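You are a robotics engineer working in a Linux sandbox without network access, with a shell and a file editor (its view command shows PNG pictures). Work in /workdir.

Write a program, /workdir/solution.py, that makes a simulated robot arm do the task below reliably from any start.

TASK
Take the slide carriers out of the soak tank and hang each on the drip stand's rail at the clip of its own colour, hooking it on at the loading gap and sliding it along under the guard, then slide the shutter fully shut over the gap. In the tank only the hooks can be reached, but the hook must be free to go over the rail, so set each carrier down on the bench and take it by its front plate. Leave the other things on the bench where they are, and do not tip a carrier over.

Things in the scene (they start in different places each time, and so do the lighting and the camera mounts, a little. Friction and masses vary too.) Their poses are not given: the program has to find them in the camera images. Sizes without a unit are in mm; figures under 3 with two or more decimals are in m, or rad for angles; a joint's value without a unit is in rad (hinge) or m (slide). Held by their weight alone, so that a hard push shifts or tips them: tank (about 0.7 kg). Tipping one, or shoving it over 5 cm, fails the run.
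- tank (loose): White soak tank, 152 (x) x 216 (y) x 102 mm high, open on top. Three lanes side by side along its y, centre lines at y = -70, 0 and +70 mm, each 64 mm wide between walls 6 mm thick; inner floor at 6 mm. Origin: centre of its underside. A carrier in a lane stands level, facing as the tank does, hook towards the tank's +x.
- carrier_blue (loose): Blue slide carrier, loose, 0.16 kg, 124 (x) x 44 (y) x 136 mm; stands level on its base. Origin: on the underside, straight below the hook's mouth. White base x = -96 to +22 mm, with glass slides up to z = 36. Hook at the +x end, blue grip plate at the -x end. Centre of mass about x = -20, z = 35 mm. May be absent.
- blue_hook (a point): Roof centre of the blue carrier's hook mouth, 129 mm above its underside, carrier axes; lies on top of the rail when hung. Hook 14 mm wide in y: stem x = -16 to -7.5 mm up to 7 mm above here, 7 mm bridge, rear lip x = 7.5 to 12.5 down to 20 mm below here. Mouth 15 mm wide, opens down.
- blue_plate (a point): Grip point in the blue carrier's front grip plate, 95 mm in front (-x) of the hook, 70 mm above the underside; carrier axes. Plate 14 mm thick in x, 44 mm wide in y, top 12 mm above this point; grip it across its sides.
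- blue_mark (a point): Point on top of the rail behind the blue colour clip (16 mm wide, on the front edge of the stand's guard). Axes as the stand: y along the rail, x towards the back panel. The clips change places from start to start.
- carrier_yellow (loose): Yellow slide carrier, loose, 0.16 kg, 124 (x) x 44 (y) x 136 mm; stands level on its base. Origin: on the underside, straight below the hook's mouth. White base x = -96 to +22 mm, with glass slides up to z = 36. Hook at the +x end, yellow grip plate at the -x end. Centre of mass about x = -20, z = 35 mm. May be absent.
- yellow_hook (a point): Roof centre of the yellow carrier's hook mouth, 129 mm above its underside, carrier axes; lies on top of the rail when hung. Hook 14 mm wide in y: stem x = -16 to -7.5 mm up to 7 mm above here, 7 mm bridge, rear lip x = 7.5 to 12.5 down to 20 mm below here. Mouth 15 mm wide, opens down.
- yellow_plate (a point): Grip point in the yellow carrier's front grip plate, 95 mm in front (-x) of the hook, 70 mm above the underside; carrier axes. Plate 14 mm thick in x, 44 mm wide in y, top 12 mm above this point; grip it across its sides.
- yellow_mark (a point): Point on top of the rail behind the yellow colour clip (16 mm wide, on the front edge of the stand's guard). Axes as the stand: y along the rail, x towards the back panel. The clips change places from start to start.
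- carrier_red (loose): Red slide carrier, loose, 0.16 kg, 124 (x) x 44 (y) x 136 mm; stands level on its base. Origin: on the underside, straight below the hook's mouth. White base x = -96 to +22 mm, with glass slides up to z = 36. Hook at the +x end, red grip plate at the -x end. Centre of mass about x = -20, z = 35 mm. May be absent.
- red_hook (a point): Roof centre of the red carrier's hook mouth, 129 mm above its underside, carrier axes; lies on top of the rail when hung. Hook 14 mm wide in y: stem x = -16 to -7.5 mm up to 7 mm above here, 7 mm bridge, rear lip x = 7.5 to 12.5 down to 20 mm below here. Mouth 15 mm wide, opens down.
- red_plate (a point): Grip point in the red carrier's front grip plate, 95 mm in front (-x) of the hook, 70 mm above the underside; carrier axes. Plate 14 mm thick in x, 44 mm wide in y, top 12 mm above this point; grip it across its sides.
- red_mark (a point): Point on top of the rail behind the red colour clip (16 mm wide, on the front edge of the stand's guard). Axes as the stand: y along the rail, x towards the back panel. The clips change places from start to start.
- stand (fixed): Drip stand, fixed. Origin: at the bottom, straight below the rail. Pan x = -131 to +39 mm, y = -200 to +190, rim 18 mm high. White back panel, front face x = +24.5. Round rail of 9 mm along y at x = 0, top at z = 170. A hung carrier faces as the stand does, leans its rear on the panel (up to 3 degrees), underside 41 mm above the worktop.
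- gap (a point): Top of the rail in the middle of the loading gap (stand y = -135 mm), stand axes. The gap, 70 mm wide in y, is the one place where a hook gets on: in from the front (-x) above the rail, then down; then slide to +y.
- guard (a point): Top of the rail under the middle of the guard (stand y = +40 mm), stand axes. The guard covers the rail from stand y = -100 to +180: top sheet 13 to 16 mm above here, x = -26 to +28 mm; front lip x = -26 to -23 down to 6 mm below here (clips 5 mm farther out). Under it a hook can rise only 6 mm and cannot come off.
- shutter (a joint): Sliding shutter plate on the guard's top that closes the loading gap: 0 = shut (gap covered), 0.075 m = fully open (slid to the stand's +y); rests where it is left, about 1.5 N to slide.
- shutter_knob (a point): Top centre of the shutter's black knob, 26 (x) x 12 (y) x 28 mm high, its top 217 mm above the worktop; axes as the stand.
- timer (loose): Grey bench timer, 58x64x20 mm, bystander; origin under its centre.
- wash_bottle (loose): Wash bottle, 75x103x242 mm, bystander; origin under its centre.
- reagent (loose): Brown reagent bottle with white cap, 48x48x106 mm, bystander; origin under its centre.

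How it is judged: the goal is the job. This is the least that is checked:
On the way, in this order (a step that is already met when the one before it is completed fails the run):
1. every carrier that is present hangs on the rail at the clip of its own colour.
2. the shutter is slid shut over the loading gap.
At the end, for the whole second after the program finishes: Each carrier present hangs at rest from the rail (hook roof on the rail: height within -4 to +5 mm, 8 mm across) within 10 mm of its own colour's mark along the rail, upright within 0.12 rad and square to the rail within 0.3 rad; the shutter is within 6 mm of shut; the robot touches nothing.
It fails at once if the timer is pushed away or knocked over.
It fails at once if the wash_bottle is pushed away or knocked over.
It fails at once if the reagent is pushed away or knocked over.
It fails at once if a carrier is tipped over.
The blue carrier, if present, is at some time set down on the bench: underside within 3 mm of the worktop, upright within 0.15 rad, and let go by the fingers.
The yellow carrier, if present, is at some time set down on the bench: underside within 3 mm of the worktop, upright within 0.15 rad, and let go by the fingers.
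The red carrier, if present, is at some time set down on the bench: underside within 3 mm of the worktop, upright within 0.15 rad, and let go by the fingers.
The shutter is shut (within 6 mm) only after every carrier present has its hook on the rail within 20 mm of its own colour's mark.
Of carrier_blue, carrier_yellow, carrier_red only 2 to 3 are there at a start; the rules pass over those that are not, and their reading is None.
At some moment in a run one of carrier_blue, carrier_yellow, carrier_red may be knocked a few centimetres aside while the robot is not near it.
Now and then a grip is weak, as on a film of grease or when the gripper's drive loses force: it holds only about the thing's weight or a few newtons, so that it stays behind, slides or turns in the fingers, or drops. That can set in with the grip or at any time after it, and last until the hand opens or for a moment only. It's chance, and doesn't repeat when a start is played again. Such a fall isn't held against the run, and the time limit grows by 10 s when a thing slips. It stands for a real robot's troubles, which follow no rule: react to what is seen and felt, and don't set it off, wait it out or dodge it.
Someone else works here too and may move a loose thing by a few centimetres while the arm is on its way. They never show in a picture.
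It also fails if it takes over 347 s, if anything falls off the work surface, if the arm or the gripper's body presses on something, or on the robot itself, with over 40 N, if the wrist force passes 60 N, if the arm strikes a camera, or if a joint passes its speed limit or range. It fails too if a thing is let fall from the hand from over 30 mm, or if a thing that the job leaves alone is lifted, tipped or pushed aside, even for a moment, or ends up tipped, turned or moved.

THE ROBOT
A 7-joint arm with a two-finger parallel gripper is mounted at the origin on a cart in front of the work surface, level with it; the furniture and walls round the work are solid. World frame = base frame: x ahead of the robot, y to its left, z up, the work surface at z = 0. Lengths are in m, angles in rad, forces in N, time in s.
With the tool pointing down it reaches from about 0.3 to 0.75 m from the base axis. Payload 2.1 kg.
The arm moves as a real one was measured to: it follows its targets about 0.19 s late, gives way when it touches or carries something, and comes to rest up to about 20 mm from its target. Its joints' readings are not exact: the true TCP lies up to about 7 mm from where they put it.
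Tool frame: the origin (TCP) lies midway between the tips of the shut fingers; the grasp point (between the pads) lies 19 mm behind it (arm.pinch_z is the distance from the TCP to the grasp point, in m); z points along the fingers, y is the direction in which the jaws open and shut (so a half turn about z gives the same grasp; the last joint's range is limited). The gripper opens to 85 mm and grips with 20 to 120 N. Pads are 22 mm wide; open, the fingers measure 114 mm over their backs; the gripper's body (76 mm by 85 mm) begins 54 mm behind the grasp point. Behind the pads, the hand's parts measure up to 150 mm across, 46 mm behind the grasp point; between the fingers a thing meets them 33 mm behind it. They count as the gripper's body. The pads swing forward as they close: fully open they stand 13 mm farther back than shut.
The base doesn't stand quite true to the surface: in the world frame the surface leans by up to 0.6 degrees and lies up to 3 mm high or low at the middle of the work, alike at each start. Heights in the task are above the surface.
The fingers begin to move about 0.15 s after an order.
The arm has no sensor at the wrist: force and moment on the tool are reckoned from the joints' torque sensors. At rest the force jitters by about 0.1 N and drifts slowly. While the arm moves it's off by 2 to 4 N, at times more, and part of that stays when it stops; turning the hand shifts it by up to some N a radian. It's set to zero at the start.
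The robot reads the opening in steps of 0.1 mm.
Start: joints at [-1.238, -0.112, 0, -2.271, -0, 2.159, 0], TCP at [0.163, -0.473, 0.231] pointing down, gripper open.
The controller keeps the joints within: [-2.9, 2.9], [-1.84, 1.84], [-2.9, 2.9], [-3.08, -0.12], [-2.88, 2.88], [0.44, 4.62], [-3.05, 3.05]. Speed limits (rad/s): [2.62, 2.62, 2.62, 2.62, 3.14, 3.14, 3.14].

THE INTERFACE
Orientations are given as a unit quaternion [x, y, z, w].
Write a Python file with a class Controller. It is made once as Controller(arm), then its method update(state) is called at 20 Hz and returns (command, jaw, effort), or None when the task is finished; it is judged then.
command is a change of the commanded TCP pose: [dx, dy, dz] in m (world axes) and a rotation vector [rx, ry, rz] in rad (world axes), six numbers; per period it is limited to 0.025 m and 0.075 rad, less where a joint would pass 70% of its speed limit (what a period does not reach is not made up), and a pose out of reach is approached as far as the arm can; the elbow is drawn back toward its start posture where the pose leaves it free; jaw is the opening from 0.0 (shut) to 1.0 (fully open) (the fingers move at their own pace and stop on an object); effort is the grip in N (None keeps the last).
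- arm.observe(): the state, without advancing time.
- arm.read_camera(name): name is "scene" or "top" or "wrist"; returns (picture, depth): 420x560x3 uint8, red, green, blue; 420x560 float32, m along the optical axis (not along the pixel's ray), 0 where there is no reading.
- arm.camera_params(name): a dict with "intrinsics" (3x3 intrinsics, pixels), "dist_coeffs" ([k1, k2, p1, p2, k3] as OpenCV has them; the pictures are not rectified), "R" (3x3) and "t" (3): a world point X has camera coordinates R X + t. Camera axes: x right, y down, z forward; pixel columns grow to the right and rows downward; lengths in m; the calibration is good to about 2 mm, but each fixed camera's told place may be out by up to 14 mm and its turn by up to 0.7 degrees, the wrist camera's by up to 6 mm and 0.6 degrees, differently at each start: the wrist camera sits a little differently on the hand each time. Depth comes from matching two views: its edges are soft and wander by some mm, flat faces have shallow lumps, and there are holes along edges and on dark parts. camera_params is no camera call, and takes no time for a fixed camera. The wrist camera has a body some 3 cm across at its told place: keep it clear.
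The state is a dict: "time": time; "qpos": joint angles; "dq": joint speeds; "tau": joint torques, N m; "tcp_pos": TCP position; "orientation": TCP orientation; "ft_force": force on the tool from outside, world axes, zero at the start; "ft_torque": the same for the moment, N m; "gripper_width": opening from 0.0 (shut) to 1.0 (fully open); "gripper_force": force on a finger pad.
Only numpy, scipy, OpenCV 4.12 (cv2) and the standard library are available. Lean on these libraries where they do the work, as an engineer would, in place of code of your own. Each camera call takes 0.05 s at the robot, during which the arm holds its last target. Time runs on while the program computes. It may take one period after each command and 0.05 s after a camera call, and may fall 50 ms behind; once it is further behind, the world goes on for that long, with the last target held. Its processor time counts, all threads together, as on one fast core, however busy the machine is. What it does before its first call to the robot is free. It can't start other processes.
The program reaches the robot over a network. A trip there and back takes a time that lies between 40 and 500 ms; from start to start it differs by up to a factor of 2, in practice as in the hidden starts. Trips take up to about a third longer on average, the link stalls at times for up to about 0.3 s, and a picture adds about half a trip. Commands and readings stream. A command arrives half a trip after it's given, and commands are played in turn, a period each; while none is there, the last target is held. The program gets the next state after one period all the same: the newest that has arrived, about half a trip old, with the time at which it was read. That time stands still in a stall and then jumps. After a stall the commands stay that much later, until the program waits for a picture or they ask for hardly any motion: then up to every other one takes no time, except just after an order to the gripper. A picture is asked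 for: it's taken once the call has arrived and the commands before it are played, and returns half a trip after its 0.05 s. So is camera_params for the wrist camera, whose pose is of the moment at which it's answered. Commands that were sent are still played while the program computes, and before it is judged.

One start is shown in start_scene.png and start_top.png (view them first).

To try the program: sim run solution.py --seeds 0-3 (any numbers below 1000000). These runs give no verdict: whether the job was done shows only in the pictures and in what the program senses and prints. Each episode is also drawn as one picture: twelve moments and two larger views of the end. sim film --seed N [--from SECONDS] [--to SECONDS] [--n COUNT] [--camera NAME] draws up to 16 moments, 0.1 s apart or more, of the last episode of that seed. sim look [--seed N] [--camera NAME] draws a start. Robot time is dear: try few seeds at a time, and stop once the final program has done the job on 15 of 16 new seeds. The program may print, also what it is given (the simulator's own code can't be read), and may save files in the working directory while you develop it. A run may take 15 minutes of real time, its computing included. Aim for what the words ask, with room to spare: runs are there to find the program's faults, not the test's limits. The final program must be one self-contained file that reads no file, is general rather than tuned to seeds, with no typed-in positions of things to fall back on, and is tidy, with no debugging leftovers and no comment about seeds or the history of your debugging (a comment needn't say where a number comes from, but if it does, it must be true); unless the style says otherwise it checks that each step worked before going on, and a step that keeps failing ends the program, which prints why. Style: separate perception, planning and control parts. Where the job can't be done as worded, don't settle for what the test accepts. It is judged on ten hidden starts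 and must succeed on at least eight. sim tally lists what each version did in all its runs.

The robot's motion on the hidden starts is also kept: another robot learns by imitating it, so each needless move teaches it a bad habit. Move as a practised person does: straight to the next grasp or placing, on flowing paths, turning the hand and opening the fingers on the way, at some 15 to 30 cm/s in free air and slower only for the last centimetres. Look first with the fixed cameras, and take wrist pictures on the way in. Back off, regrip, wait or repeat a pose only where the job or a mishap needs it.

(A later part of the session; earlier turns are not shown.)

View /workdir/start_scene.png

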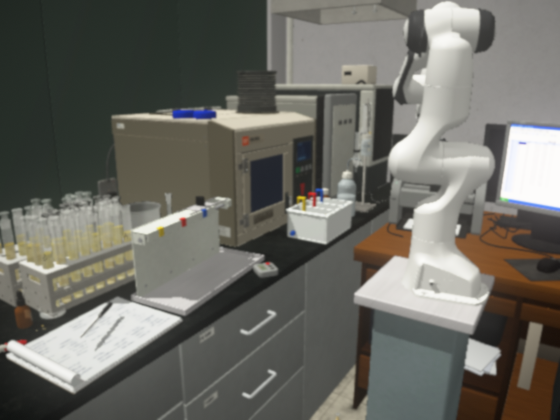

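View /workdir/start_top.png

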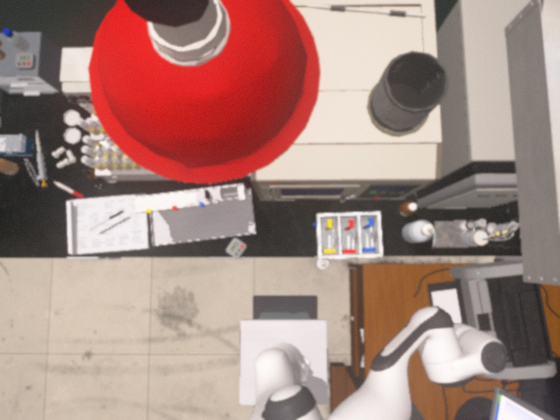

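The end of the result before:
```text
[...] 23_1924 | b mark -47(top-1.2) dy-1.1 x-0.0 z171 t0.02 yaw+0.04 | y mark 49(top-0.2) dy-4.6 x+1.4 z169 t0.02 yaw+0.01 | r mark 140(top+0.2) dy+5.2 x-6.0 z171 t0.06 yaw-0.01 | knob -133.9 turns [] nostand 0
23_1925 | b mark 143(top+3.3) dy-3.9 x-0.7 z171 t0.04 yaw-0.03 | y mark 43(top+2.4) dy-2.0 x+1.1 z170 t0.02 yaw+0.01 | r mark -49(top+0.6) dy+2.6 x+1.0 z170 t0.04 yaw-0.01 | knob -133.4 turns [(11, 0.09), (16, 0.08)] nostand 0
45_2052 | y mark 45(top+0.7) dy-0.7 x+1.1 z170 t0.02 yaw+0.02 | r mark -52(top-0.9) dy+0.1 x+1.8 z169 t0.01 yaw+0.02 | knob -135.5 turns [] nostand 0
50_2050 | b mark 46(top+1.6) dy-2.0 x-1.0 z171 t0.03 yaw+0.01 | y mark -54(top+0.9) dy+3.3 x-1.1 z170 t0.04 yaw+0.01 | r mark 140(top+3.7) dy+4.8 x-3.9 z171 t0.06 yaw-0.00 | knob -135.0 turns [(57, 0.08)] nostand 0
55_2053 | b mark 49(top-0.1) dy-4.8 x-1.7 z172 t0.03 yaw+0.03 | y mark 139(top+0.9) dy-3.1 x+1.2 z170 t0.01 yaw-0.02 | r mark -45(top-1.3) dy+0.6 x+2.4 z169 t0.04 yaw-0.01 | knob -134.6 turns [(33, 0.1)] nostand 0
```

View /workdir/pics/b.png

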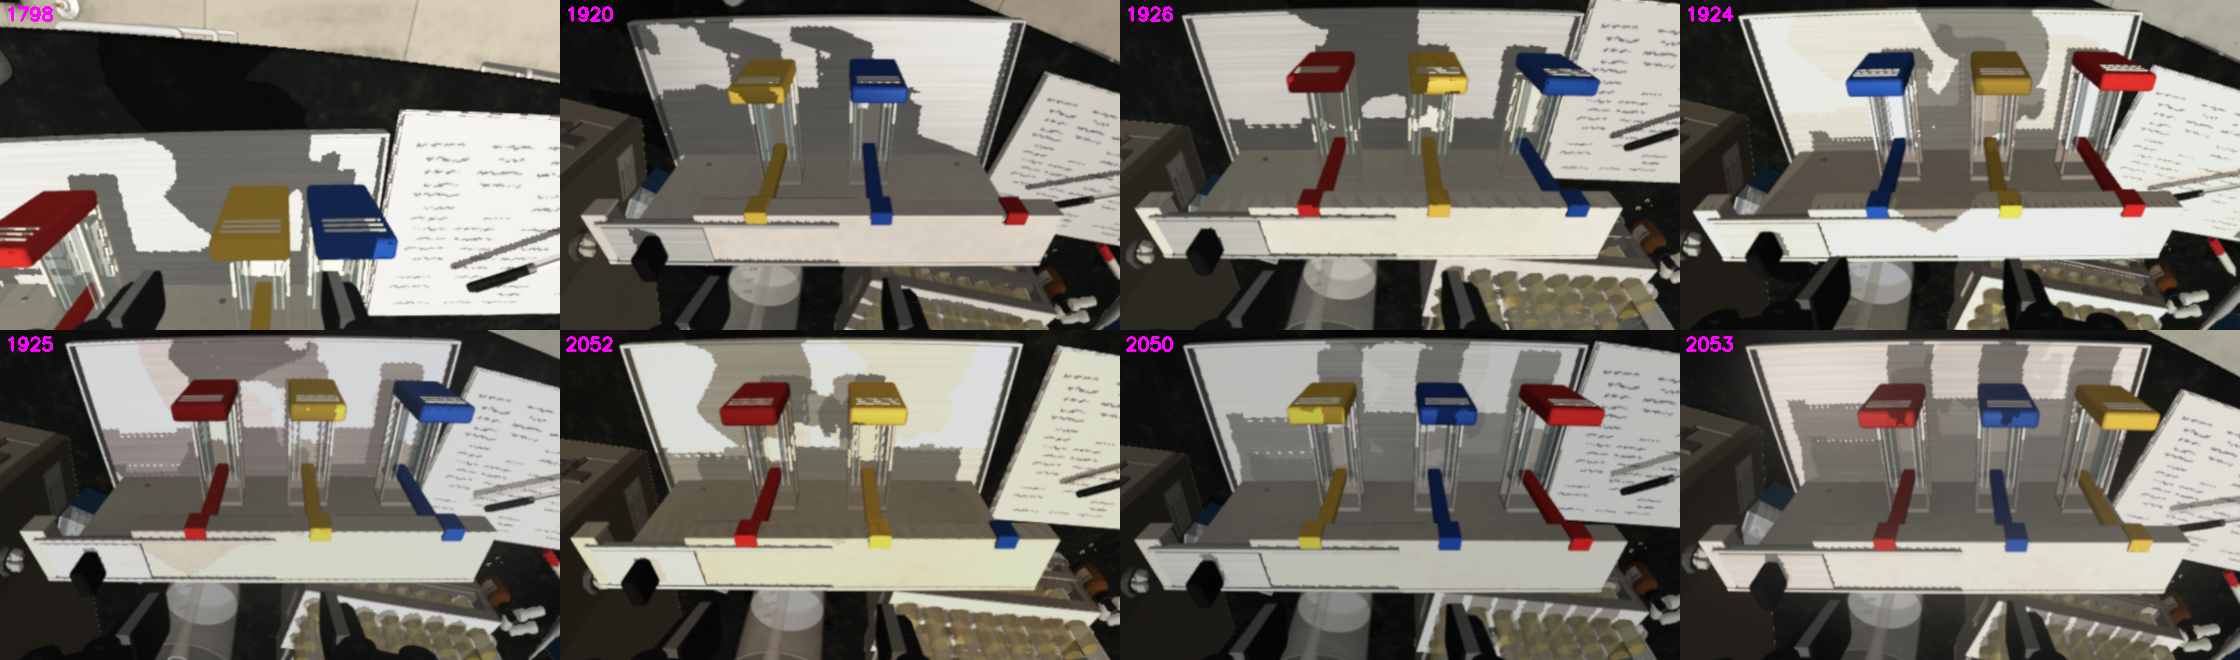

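```bash
cd /workdir; sim film --seed 7 --from 37.5 --to 46.4 --n 16 --camera wrist; sim film --seed 7 --from 37.5 --to 46.4 --n 16 --camera scene; cd dev; python3 an.py 2050 0 11
```

View /workdir/pics/b.png

View /workdir/pics/a.png

```text
picture: /workdir/pics/part_1_7.png
picture: /workdir/pics/part_2_7.png
0.00 set_on_bench/approach/go_and_look/move | 2.63 set_on_bench/approach/go_and_look/settle | 3.23 search/go_and_look/move | 5.25 search/go_and_look/settle | 5.65 search/move | 7.41 search/settle | 7.76 search/go_and_look/move | 8.85 search/go_and_look/settle | 9.24 set_on_bench/approach/go_and_look/move | 10.35 set_on_bench/approach/go_and_look/settle | 10.75 set_on_bench/reach_and_close/move
0.7 1 fit_stand [] [575.6 320.8   2. ] [  0.   0. 154.] 16ms
0.7 1 find_mark ['blue'] 47.40245651622351 4ms
0.7 1 find_mark ['yellow'] -53.18691835649676 0ms
0.7 1 find_mark ['red'] 144.15518743142644 4ms
3.7 2 fit_carrier ['red'] None 4ms
6.0 3 fit_carrier ['red'] None 38ms
9.5 5 fit_carrier ['red'] [ 502.2 -247.4    8. ] [ -8.   2. -17.] hook-guess [-0.8  5.8  3.9] 24ms
9.5 5 plate_is_free [] False 4ms
```

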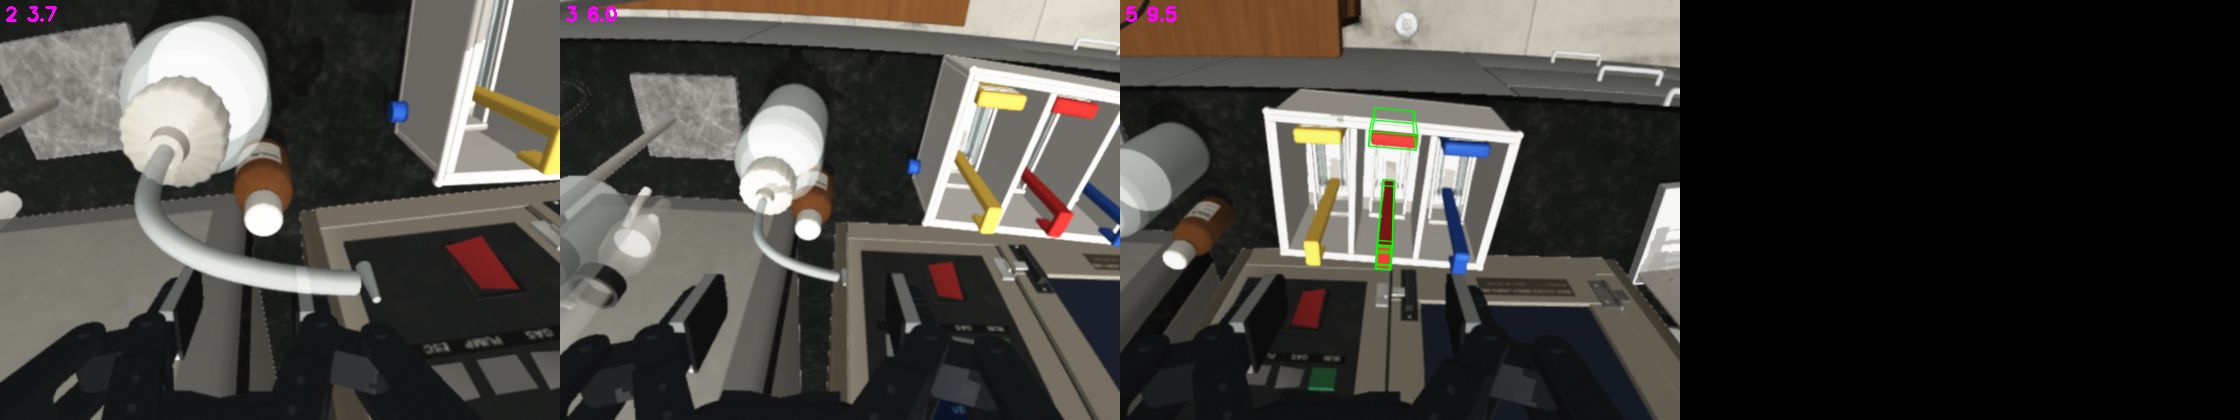

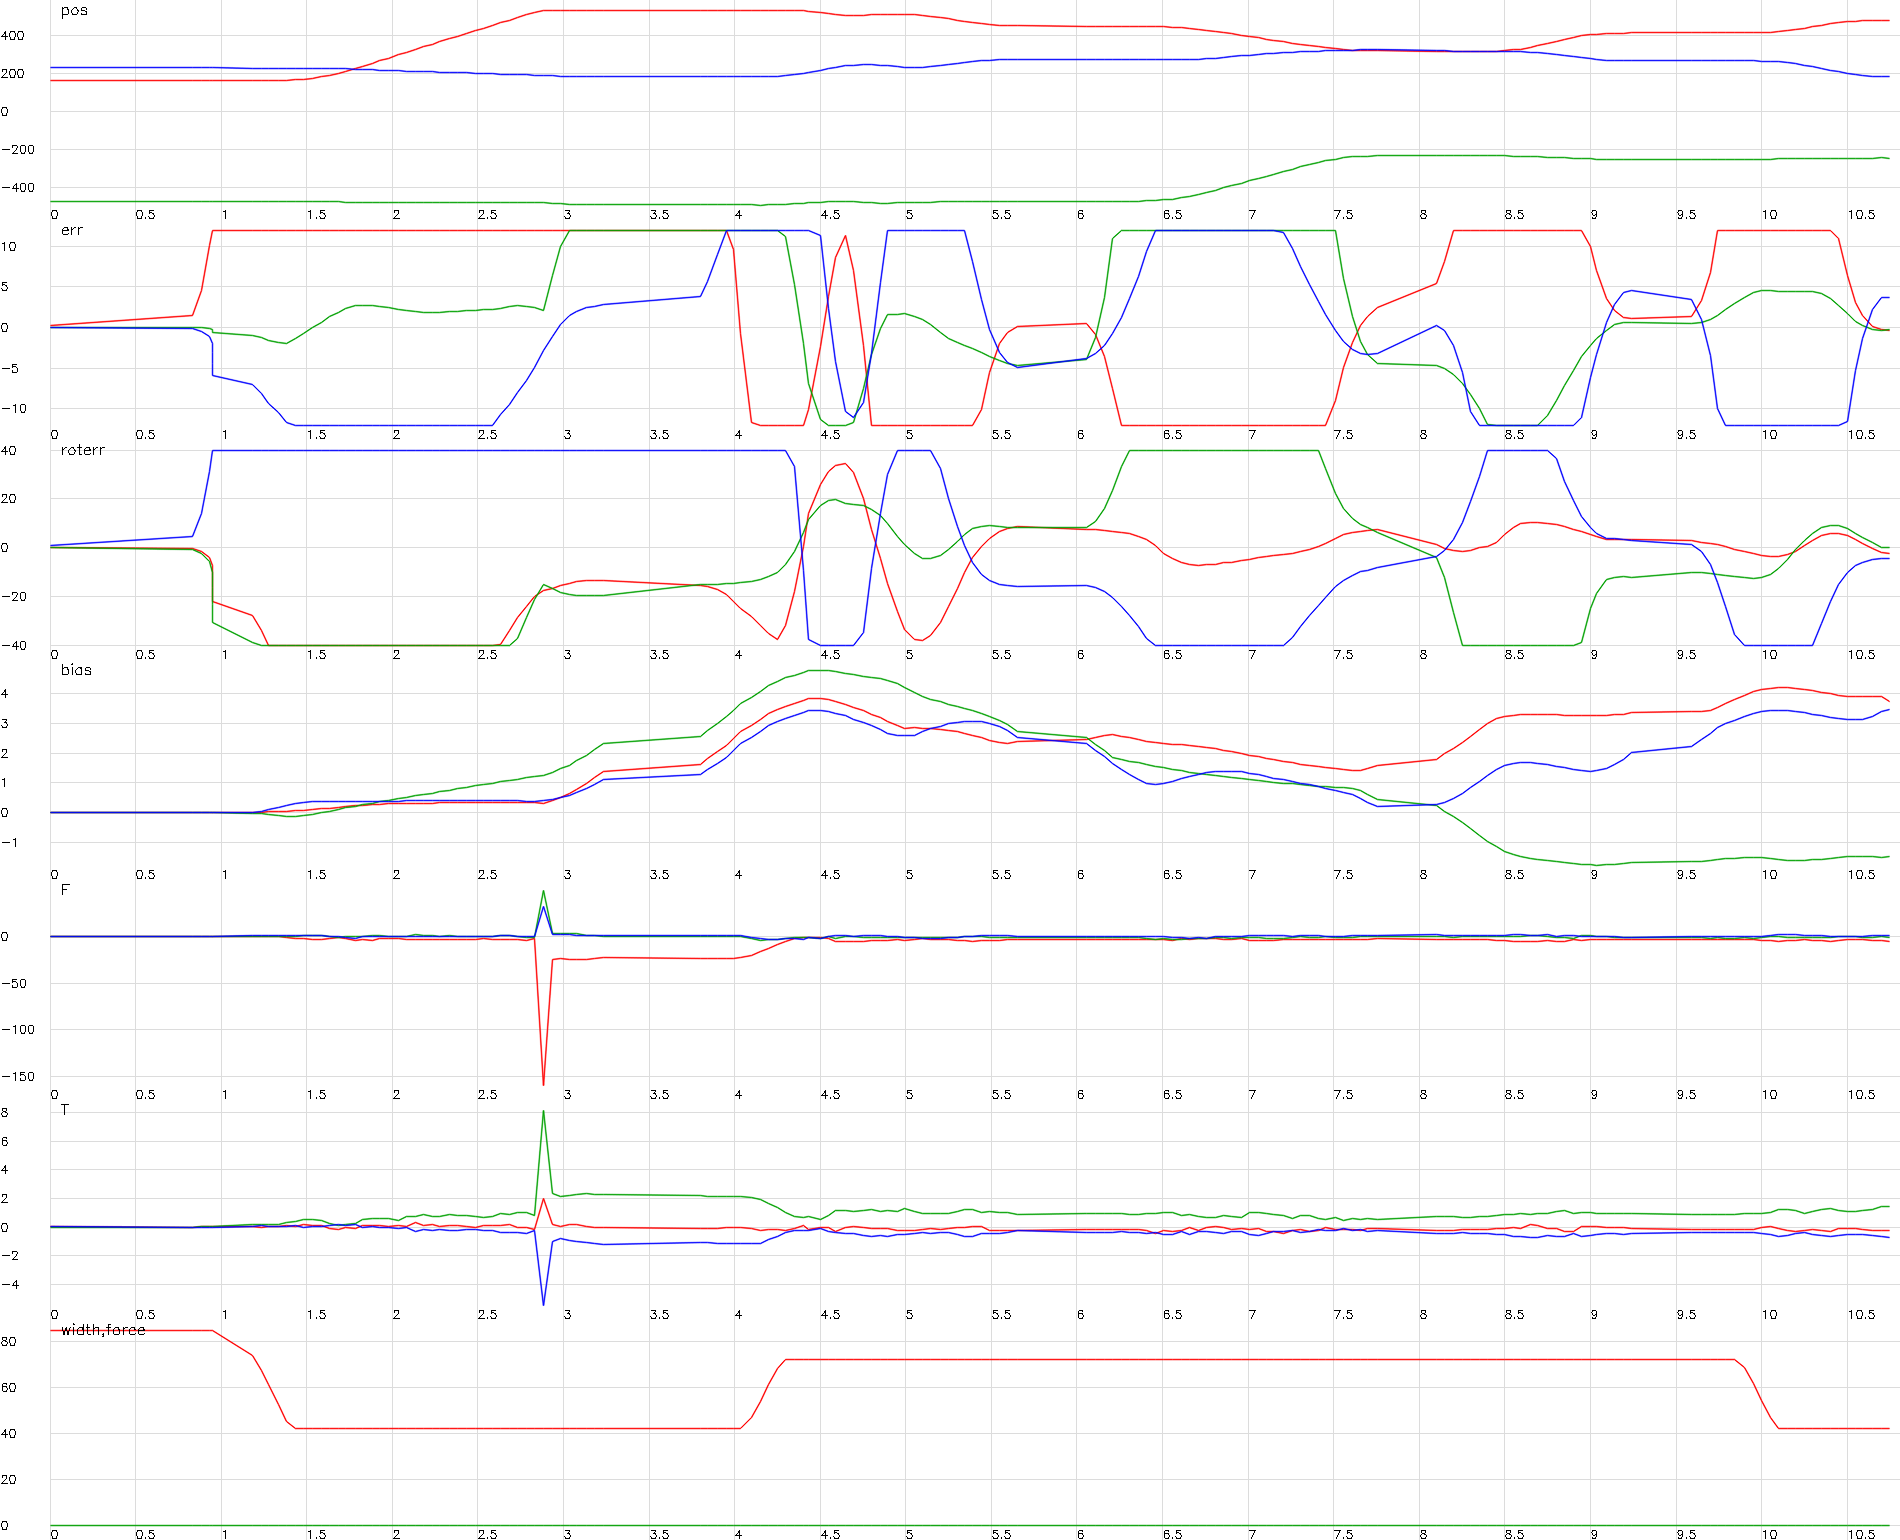

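View /workdir/pics/part_1_7.png

View /workdir/pics/part_2_7.png

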